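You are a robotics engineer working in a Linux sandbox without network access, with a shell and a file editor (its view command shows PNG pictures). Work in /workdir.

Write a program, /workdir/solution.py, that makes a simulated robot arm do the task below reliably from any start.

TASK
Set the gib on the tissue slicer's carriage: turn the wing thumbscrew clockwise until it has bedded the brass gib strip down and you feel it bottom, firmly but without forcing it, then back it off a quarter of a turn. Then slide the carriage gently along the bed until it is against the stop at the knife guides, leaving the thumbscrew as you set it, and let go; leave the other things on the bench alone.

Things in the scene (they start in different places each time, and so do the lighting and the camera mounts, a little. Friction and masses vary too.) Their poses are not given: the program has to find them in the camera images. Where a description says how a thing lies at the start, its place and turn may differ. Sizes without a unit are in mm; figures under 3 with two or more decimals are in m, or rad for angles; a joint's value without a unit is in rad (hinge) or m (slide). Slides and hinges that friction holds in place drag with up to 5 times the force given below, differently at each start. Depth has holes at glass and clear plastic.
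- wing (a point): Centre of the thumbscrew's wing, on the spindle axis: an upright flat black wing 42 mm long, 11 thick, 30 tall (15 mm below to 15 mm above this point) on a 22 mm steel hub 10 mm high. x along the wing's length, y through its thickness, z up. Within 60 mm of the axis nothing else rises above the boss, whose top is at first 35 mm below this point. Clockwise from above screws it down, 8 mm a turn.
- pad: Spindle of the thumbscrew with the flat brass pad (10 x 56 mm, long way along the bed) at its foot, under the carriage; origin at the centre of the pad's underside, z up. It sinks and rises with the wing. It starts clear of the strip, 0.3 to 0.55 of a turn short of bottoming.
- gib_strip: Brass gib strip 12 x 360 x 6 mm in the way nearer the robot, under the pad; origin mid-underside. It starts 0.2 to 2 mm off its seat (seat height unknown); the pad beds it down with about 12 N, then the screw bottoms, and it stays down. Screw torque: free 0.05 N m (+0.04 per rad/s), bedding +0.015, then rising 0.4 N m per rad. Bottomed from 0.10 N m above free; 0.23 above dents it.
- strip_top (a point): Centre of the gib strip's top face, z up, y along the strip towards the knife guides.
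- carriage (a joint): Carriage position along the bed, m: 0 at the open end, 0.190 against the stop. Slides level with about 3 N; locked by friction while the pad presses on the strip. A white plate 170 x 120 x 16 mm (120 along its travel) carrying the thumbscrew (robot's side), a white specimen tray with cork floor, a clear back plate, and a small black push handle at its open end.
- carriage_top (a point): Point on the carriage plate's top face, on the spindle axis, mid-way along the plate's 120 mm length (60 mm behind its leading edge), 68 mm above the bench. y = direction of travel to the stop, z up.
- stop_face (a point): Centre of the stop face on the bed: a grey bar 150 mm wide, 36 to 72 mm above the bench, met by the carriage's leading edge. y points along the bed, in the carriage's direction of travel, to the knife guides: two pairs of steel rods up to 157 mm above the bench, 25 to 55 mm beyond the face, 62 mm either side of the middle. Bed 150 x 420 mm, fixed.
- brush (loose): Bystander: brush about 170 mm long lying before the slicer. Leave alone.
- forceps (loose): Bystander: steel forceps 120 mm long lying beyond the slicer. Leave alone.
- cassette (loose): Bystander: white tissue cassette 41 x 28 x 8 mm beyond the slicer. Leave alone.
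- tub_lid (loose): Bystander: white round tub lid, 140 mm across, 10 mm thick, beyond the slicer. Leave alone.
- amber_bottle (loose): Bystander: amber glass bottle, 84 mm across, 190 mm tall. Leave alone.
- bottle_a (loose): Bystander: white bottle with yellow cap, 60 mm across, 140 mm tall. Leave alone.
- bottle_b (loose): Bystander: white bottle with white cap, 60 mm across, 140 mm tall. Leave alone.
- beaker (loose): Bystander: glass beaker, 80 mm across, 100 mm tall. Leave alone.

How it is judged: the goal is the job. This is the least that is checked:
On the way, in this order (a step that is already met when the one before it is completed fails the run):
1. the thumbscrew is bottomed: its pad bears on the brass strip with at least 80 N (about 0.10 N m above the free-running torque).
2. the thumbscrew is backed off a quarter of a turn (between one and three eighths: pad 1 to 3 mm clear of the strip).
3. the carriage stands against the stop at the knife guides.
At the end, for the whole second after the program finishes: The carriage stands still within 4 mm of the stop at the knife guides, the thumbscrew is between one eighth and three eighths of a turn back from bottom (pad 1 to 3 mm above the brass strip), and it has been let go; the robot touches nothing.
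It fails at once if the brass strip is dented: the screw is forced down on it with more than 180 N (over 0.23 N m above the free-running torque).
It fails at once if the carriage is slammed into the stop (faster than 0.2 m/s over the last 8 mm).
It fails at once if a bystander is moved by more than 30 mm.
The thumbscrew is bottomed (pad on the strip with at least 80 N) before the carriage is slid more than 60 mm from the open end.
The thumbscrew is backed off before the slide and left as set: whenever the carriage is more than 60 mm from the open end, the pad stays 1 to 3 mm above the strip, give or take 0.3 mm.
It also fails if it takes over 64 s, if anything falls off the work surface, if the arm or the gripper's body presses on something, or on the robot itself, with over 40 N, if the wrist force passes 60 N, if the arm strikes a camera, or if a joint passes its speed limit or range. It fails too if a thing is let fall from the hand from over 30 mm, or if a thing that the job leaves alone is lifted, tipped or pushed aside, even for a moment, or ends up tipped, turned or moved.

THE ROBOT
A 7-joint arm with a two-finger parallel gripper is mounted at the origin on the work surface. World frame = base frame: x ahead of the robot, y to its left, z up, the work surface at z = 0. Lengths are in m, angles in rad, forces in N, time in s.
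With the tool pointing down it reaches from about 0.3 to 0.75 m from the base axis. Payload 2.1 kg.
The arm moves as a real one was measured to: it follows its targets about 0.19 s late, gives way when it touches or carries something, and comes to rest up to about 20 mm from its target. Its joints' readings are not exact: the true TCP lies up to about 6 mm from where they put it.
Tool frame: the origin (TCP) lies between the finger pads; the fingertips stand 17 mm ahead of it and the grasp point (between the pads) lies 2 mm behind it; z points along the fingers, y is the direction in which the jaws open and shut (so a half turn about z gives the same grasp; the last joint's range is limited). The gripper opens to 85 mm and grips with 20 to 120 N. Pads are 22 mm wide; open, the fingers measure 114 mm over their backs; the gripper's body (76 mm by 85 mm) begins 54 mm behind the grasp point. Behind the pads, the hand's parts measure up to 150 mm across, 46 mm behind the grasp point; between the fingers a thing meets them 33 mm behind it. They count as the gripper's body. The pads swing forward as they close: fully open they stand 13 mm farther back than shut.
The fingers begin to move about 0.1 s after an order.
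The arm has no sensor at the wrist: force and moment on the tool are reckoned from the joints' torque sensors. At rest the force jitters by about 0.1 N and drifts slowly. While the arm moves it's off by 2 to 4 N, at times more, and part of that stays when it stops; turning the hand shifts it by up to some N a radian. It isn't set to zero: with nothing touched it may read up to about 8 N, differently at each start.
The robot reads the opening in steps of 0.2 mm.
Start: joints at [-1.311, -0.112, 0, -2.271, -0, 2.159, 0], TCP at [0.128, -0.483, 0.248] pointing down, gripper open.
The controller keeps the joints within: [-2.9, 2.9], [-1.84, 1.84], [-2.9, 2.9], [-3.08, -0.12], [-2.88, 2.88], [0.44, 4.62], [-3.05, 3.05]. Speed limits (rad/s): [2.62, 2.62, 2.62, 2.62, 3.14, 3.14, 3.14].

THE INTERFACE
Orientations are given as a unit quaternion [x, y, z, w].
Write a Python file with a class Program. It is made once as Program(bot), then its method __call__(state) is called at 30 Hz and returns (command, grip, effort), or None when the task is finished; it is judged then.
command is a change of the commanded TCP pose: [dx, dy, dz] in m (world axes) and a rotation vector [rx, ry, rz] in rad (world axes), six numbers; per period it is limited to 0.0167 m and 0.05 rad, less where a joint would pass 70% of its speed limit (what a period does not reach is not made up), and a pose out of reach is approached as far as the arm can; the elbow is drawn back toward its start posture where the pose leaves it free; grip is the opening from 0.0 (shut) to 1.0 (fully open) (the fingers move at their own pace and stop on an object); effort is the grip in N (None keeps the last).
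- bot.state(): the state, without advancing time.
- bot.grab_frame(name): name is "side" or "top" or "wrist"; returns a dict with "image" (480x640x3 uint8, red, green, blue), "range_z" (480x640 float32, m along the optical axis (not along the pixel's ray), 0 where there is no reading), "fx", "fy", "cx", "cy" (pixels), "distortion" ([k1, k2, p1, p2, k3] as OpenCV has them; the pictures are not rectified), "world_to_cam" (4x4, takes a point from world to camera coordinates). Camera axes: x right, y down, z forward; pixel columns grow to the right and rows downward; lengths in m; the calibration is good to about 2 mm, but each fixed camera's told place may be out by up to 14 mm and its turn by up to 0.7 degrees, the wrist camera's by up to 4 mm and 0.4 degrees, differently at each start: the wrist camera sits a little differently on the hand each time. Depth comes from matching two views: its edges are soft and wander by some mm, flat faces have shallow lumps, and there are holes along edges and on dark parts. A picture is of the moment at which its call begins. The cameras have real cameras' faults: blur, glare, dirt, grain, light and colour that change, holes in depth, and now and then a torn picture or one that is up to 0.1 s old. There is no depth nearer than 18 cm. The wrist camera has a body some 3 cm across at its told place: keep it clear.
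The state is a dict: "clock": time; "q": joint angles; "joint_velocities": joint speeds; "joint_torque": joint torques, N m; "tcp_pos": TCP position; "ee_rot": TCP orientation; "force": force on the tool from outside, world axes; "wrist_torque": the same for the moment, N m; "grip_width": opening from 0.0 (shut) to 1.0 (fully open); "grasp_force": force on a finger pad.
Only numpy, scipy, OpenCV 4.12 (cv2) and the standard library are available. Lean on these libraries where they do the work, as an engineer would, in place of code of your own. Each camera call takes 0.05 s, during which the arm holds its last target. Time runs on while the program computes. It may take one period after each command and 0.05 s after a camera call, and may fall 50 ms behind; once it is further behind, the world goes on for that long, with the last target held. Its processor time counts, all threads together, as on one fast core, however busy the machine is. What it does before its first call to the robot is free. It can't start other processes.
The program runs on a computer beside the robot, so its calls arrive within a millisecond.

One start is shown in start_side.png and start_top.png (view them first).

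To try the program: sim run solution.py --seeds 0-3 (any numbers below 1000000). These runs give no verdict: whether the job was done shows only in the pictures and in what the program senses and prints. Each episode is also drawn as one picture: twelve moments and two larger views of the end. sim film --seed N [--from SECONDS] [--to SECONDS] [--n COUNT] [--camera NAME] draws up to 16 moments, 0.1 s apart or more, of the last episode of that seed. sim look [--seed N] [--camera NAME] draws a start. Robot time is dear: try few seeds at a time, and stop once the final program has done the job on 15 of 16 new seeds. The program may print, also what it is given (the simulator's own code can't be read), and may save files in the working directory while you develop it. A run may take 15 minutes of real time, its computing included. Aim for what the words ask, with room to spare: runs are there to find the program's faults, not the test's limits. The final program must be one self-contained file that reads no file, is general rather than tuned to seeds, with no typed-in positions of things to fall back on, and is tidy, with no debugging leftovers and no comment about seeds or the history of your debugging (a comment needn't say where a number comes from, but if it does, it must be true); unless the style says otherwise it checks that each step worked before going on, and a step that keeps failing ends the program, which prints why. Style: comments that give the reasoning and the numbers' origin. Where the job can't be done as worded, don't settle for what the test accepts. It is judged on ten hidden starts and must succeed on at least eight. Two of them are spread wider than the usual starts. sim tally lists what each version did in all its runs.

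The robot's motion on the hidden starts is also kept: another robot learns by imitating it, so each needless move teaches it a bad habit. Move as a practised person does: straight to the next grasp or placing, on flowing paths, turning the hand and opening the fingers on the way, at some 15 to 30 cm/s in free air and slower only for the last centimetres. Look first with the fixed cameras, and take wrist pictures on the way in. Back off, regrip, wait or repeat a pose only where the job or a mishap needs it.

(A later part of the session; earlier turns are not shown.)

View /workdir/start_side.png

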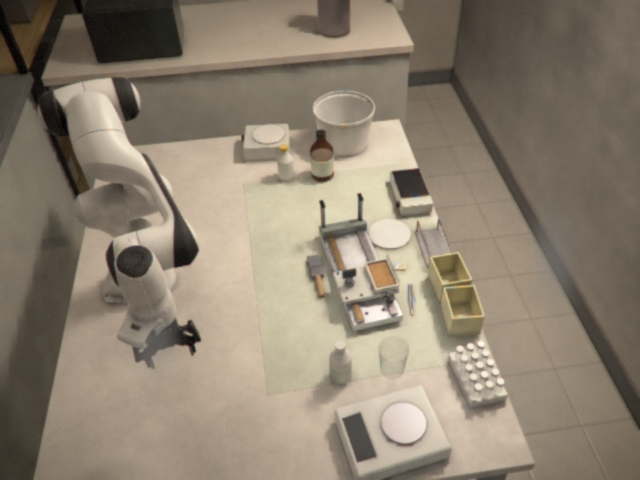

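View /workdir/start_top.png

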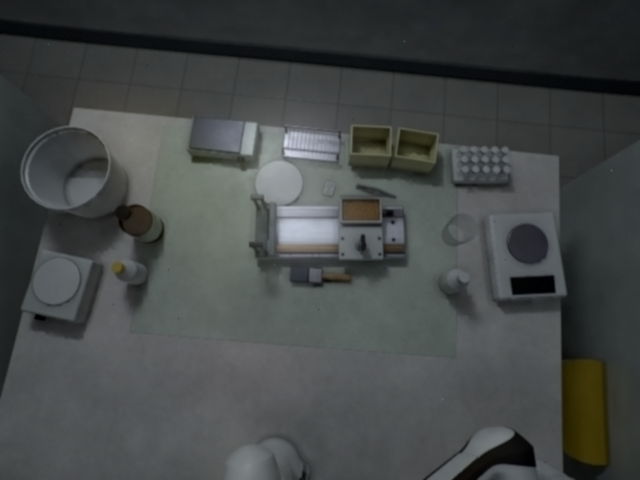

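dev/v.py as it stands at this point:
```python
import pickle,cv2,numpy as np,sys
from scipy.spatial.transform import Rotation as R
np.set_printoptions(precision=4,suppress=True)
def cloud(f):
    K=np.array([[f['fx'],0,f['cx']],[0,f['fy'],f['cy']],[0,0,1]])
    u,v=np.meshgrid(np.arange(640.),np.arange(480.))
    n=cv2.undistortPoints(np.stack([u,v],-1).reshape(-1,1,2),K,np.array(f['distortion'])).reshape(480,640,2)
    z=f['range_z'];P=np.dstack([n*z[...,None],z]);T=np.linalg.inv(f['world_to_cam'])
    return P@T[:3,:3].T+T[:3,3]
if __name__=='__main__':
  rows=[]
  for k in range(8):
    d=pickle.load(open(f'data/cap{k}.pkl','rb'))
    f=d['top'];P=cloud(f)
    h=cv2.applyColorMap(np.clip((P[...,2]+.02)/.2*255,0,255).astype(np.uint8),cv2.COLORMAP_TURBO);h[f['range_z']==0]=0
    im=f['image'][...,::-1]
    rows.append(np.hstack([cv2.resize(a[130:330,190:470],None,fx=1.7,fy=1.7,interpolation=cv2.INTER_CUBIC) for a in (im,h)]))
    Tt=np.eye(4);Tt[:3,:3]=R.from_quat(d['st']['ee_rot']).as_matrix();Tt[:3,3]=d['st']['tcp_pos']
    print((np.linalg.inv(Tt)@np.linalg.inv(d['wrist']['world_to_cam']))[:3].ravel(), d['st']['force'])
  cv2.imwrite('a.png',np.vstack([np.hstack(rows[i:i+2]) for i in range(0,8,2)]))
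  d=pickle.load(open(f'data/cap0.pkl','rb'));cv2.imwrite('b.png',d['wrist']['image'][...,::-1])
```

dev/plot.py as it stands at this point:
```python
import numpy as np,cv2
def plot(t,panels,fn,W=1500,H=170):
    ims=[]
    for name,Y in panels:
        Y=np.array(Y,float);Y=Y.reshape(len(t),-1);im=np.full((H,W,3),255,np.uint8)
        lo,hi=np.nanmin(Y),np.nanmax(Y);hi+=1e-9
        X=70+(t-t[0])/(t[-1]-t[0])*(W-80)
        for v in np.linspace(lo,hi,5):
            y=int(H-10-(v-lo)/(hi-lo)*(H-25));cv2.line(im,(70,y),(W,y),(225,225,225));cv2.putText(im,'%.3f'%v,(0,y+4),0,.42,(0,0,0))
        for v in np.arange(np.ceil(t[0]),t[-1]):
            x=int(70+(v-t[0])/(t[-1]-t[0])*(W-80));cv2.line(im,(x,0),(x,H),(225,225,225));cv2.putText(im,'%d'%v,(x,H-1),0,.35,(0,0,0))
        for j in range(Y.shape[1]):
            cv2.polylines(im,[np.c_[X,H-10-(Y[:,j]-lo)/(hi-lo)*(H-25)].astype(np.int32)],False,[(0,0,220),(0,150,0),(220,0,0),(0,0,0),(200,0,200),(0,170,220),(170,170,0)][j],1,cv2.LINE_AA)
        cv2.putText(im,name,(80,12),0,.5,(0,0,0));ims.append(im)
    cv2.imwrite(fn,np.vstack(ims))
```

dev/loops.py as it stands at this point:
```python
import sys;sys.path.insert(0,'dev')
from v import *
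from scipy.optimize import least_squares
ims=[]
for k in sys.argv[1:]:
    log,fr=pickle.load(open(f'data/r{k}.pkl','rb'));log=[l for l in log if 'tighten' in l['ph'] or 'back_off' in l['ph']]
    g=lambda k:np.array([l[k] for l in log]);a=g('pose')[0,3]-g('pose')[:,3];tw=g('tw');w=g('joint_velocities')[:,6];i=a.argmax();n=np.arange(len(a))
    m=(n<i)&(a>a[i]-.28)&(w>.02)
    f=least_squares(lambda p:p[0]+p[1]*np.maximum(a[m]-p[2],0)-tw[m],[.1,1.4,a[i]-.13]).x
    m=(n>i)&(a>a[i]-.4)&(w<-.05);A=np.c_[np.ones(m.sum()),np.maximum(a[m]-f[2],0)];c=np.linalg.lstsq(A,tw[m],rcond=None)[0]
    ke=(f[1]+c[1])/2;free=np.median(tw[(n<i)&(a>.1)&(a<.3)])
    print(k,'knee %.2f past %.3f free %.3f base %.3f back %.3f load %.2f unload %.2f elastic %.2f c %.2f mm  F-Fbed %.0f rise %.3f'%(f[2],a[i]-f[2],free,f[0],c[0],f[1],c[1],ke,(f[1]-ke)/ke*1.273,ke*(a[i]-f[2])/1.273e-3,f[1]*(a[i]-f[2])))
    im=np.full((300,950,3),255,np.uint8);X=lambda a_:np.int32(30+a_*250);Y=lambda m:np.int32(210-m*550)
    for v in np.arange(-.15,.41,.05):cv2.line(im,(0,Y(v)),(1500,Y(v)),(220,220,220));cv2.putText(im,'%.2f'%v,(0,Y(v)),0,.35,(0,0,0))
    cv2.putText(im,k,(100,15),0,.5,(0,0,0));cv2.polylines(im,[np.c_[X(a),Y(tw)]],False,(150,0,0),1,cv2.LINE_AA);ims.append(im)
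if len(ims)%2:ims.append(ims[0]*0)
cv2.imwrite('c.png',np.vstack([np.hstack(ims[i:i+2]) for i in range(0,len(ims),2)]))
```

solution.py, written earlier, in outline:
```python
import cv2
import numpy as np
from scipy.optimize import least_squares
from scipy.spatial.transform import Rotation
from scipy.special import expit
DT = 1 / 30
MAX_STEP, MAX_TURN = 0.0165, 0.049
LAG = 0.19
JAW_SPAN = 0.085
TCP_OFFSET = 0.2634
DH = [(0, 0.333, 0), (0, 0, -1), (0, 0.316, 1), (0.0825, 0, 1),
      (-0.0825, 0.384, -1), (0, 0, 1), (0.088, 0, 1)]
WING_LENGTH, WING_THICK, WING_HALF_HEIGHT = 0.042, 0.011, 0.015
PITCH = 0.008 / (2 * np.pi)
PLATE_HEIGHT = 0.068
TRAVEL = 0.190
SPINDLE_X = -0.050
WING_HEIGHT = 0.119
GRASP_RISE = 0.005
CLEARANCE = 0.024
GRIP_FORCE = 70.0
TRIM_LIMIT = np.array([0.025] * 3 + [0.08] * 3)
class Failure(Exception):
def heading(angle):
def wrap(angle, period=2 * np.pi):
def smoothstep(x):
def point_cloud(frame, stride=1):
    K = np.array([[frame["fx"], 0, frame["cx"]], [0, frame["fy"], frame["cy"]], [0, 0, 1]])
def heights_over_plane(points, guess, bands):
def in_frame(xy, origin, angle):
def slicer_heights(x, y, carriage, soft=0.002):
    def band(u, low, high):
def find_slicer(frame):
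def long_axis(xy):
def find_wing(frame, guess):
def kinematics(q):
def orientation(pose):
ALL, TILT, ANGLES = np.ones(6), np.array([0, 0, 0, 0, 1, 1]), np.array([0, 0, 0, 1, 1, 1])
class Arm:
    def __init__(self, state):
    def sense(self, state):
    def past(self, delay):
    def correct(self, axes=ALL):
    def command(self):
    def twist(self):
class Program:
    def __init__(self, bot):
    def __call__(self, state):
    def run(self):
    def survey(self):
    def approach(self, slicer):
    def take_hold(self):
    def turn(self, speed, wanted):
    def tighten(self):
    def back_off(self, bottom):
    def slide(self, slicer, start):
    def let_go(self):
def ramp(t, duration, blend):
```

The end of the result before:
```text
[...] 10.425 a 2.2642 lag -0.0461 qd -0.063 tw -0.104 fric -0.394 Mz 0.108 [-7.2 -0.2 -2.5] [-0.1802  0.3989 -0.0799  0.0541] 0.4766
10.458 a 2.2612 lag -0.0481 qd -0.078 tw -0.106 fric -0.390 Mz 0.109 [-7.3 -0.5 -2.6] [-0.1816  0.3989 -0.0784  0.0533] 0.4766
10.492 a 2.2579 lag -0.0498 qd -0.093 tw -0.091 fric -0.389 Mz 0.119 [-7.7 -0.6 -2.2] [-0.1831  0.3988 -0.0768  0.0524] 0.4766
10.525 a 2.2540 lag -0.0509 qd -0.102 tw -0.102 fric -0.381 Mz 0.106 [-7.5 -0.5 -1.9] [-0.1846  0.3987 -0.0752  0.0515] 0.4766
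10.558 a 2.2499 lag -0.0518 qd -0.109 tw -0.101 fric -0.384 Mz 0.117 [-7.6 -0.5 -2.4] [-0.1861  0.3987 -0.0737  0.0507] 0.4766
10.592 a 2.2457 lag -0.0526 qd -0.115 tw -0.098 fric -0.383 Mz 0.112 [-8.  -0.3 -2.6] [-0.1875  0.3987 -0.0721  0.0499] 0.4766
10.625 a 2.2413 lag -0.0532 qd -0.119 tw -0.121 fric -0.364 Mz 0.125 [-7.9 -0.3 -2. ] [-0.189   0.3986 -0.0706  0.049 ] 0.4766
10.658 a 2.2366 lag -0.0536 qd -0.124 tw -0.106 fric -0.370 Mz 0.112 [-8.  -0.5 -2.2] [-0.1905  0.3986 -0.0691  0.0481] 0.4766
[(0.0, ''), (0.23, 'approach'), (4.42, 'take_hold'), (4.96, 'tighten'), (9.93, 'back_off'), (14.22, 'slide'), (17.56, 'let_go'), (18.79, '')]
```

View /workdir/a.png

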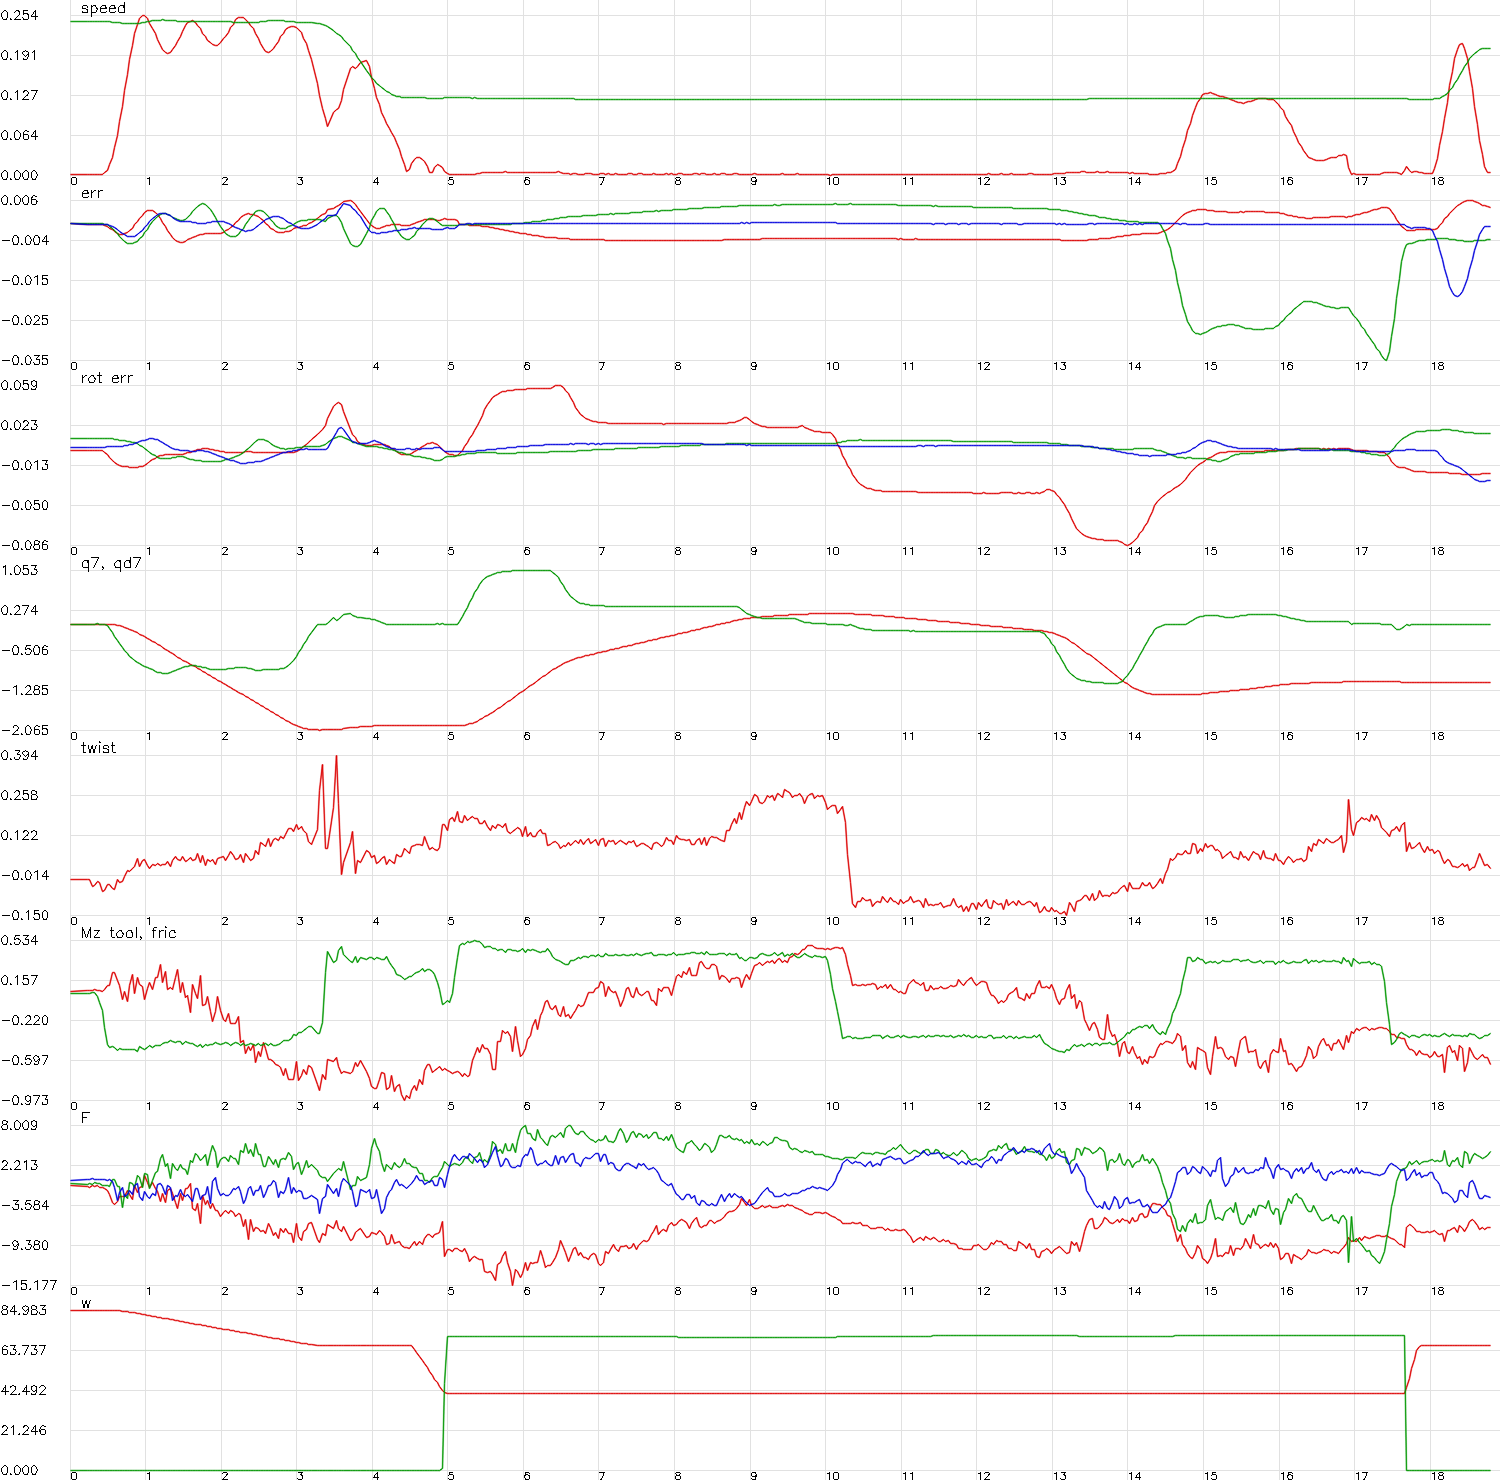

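```bash
cd /workdir; cat > dev/ns.py <<'E'
import sys;sys.path.insert(0,'dev');sys.path.insert(0,'.')
from v import *;from plot import plot
import solution as S
KQ=np.array([40,30,50,25,35,25,10.]);KD=np.array([4,6,5,5,3,2,1.])
def feats(log,delay=.095):
    g=lambda k:np.array([l[k] for l in log]);t=g('clock');sent=g('sent')
    c=np.array([np.interp(t-delay,t,x) for x in sent.T]).T;out=[]
    for l,ci in zip(log,c):
        q=l['q'].copy();ro=S.orientation(ci)
        for _ in range(3):
            p,r,J=S.kinematics(q);q=q+np.linalg.pinv(J)@np.r_[ci[:3]-p,(ro*r.inv()).as_rotvec()]
        J=S.kinematics(l['q'])[2];z=J[3:,6];e=q-l['q'];qd=l['joint_velocities'];n=np.linalg.svd(J)[2][-1];n*=np.sign(n[0])
        al=n@(l['joint_torque']-KQ*e+KD*qd)/(n@(KQ*n))
        cart=z@(ro*R.from_quat(l['ee_rot']).inv()).as_rotvec();spin=z@J[3:]@qd
        tw=10*e[6]-1.3*qd[6]-2*spin+15*cart-(l['joint_torque'][6]+l['wrist_torque']@z)-.04*spin
        out.append((tw,tw+10*al*n[6],al,n[6]))
    return np.array(out)
if __name__=='__main__':
  P=[]
  for k in sys.argv[1:]:
    log,fr=pickle.load(open(f'data/r{k}.pkl','rb'));f=feats(log)
    for l,x in zip(log,f):l['tw']=x[1]
    pickle.dump((log,[]),open(f'data/rn{k}.pkl','wb'))
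    if k in('8025','5266','5816'):
        t=np.arange(420)/30;P+=[(k,np.clip(f[:420,:2],-.25,.4)),('alpha n7=%.2f'%f[200,3],np.clip(f[:420,2],-.1,.1))]
  plot(t,P,'a.png',H=230)
E
L="1801 13581 45988 5266 177 8066 5816 8025"; python3 dev/ns.py $L; python3 dev/loops.py $(for k in $L; do echo n$k; done)
```

View /workdir/a.png

```text
n1801 knee 3.15 past 0.149 free 0.091 base 0.087 back -0.063 load 1.27 unload 0.33 elastic 0.80 c 0.74 mm  F-Fbed 94 rise 0.189
n13581 knee 2.70 past 0.145 free 0.104 base 0.046 back -0.090 load 1.38 unload 0.23 elastic 0.80 c 0.91 mm  F-Fbed 92 rise 0.200
n45988 knee 2.06 past 0.162 free 0.099 base 0.073 back -0.065 load 1.28 unload 0.22 elastic 0.75 c 0.90 mm  F-Fbed 96 rise 0.208
n5266 knee 3.43 past 0.147 free 0.095 base 0.040 back -0.118 load 1.44 unload 0.33 elastic 0.89 c 0.80 mm  F-Fbed 102 rise 0.212
n177 knee 2.39 past 0.150 free 0.102 base 0.064 back -0.084 load 1.29 unload 0.29 elastic 0.79 c 0.81 mm  F-Fbed 93 rise 0.193
n8066 knee 2.66 past 0.155 free 0.103 base 0.058 back -0.079 load 1.24 unload 0.15 elastic 0.70 c 1.00 mm  F-Fbed 85 rise 0.193
n5816 knee 2.78 past 0.149 free 0.109 base 0.050 back -0.081 load 1.37 unload 0.16 elastic 0.77 c 1.00 mm  F-Fbed 90 rise 0.204
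n8025 knee 2.09 past 0.183 free 0.090 base 0.080 back -0.058 load 1.28 unload 0.22 elastic 0.75 c 0.90 mm  F-Fbed 107 rise 0.234
```

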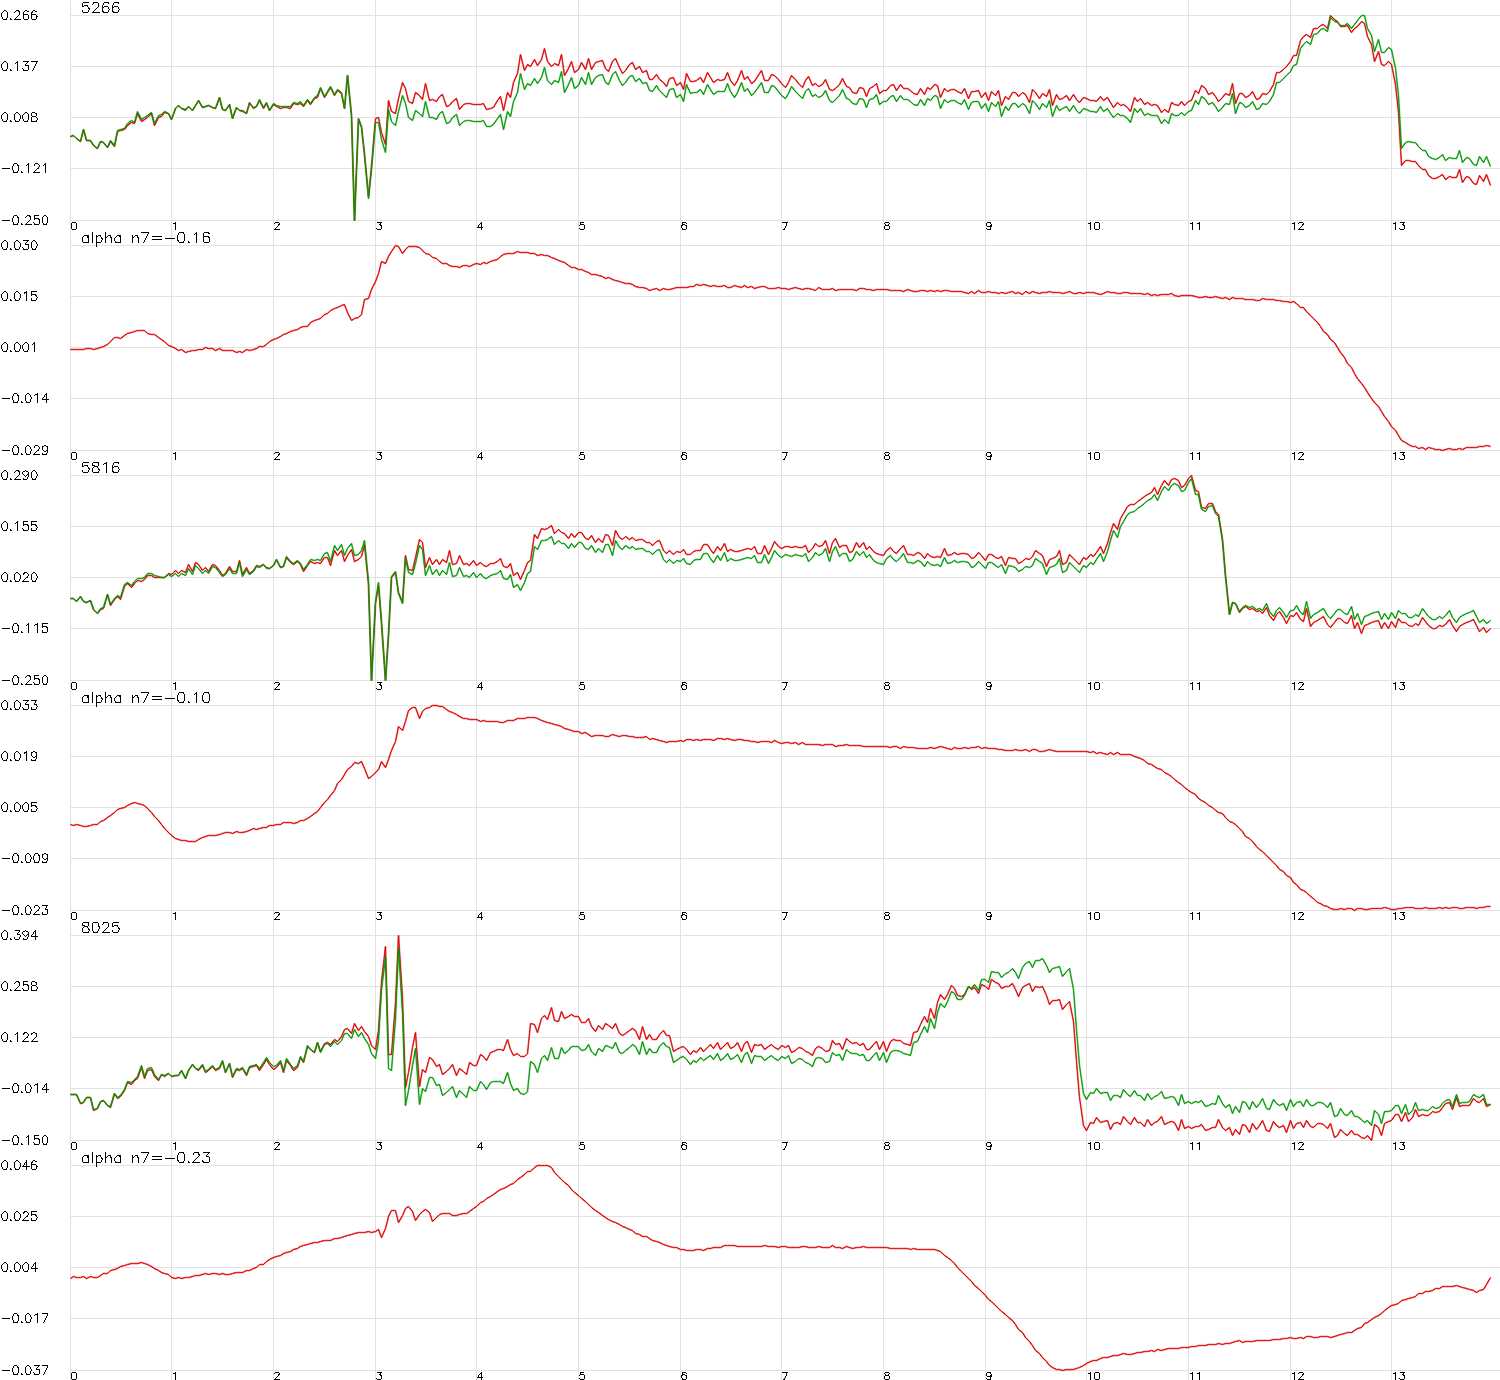

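```bash
cd /workdir; cat > dev/ecc.py <<'E'
import sys;sys.path.insert(0,'dev');sys.path.insert(0,'.')
from v import *
import solution as S
ims=[]
for k in sys.argv[1:]:
    log,fr=pickle.load(open(f'data/r{k}.pkl','rb'));T=[l for l in log if 'tighten' in l['ph']][8:]
    P=np.array([l['pose'] for l in T]);z=P[:,0]+1j*P[:,1];A=np.c_[np.ones(len(z)),np.exp(1j*P[:,3])];c=np.linalg.lstsq(A,z,rcond=None)[0]
    out=[]
    for n,st,f in fr:
        if n!='wrist':continue
        g=np.array([c[0].real,c[0].imag]) if st['clock']<T[0]['clock'] else st['tcp_pos'][:2]
        p=S.point_cloud(f,2);p=p[(np.linalg.norm(p[:,:2]-g,axis=1)<.07)&(abs(p[:,2]-.134)<.025)];top=np.percentile(p[:,2],85);xy=p[abs(p[:,2]-top)<.006,:2]
        lo,hi=np.percentile(S.in_frame(xy,0,S.long_axis(xy)),[1,99],axis=1);out.append((len(xy),*((hi-lo)*1e3).round(1).tolist()))
    w=np.median([S.find_wing(f,g) if 0 else S.find_wing(f,np.array([c[0].real,c[0].imag])) for n,st,f in fr if n=='wrist' and st['clock']<T[0]['clock']],0)
    b=(w[0]+1j*w[1]-c[0])*np.exp(-1j*P[0,3])
    print(k,'ecc',np.round(c[1]*1e3,1),'vision bias',np.round(b*1e3,1),'res %.1f'%(abs(z-A@c).std()*1e3),out)
    f=[f for n,st,f in fr if n=='wrist'][2];im=f['image'][...,::-1].copy();im2=im.copy();im2[f['range_z']==0]=(0,0,255);ims.append(np.vstack([im[130:360,200:440],im2[130:360,200:440]]))
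cv2.imwrite('b.png',np.hstack(ims))
E
python3 dev/ecc.py 1801 13581 45988 5266 177 8066 5816 8025
```

View /workdir/b.png

```text
1801 ecc (-0+0.2j) vision bias (-0.1+0.1j) res 0.0 [(318, 38.6, 10.8), (337, 39.2, 10.2), (397, 39.1, 9.9), (589, 38.6, 10.1), (483, 38.7, 9.8), (491, 38.9, 11.0)]
13581 ecc (-3.3+0.3j) vision bias (-2.9-0.2j) res 0.0 [(310, 38.9, 11.4), (286, 39.5, 11.1), (387, 39.4, 9.6), (470, 39.3, 10.4), (414, 39.8, 10.9), (417, 39.0, 9.9)]
45988 ecc (-3.7+0.3j) vision bias (-3.3-0.2j) res 0.0 [(312, 39.9, 10.7), (351, 38.5, 10.9), (376, 39.3, 10.8), (578, 39.2, 10.4), (454, 39.3, 9.7), (455, 38.8, 10.8)]
5266 ecc (-5.5+0.1j) vision bias (-5.4+1.2j) res 0.0 [(249, 38.7, 10.0), (328, 39.0, 10.0), (363, 38.9, 10.4), (471, 38.5, 10.1), (413, 39.0, 9.6), (413, 39.5, 10.0)]
177 ecc (-2.8+0.2j) vision bias (-2.8+0.6j) res 0.0 [(324, 38.9, 11.5), (342, 39.1, 10.7), (408, 39.5, 10.8), (495, 39.0, 10.7), (460, 38.9, 10.7), (466, 39.3, 11.0)]
8066 ecc (-3.4+0.2j) vision bias (-2.2-0.9j) res 0.0 [(308, 38.5, 10.9), (321, 39.1, 10.6), (357, 38.5, 11.2), (513, 39.0, 11.3), (441, 39.0, 10.7), (432, 38.6, 10.0)]
5816 ecc (-2.5+0.3j) vision bias (-1.4-1j) res 0.0 [(289, 38.9, 11.0), (298, 39.3, 10.7), (357, 39.2, 10.5), (528, 39.2, 11.5), (451, 38.0, 10.6), (438, 38.5, 10.7)]
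8025 ecc (-3.6+0j) vision bias (-2.7+1.2j) res 0.0 [(345, 39.2, 10.3), (381, 39.2, 10.9), (399, 38.8, 10.4), (600, 39.6, 11.3), (466, 39.4, 9.3), (493, 39.5, 11.0)]
```

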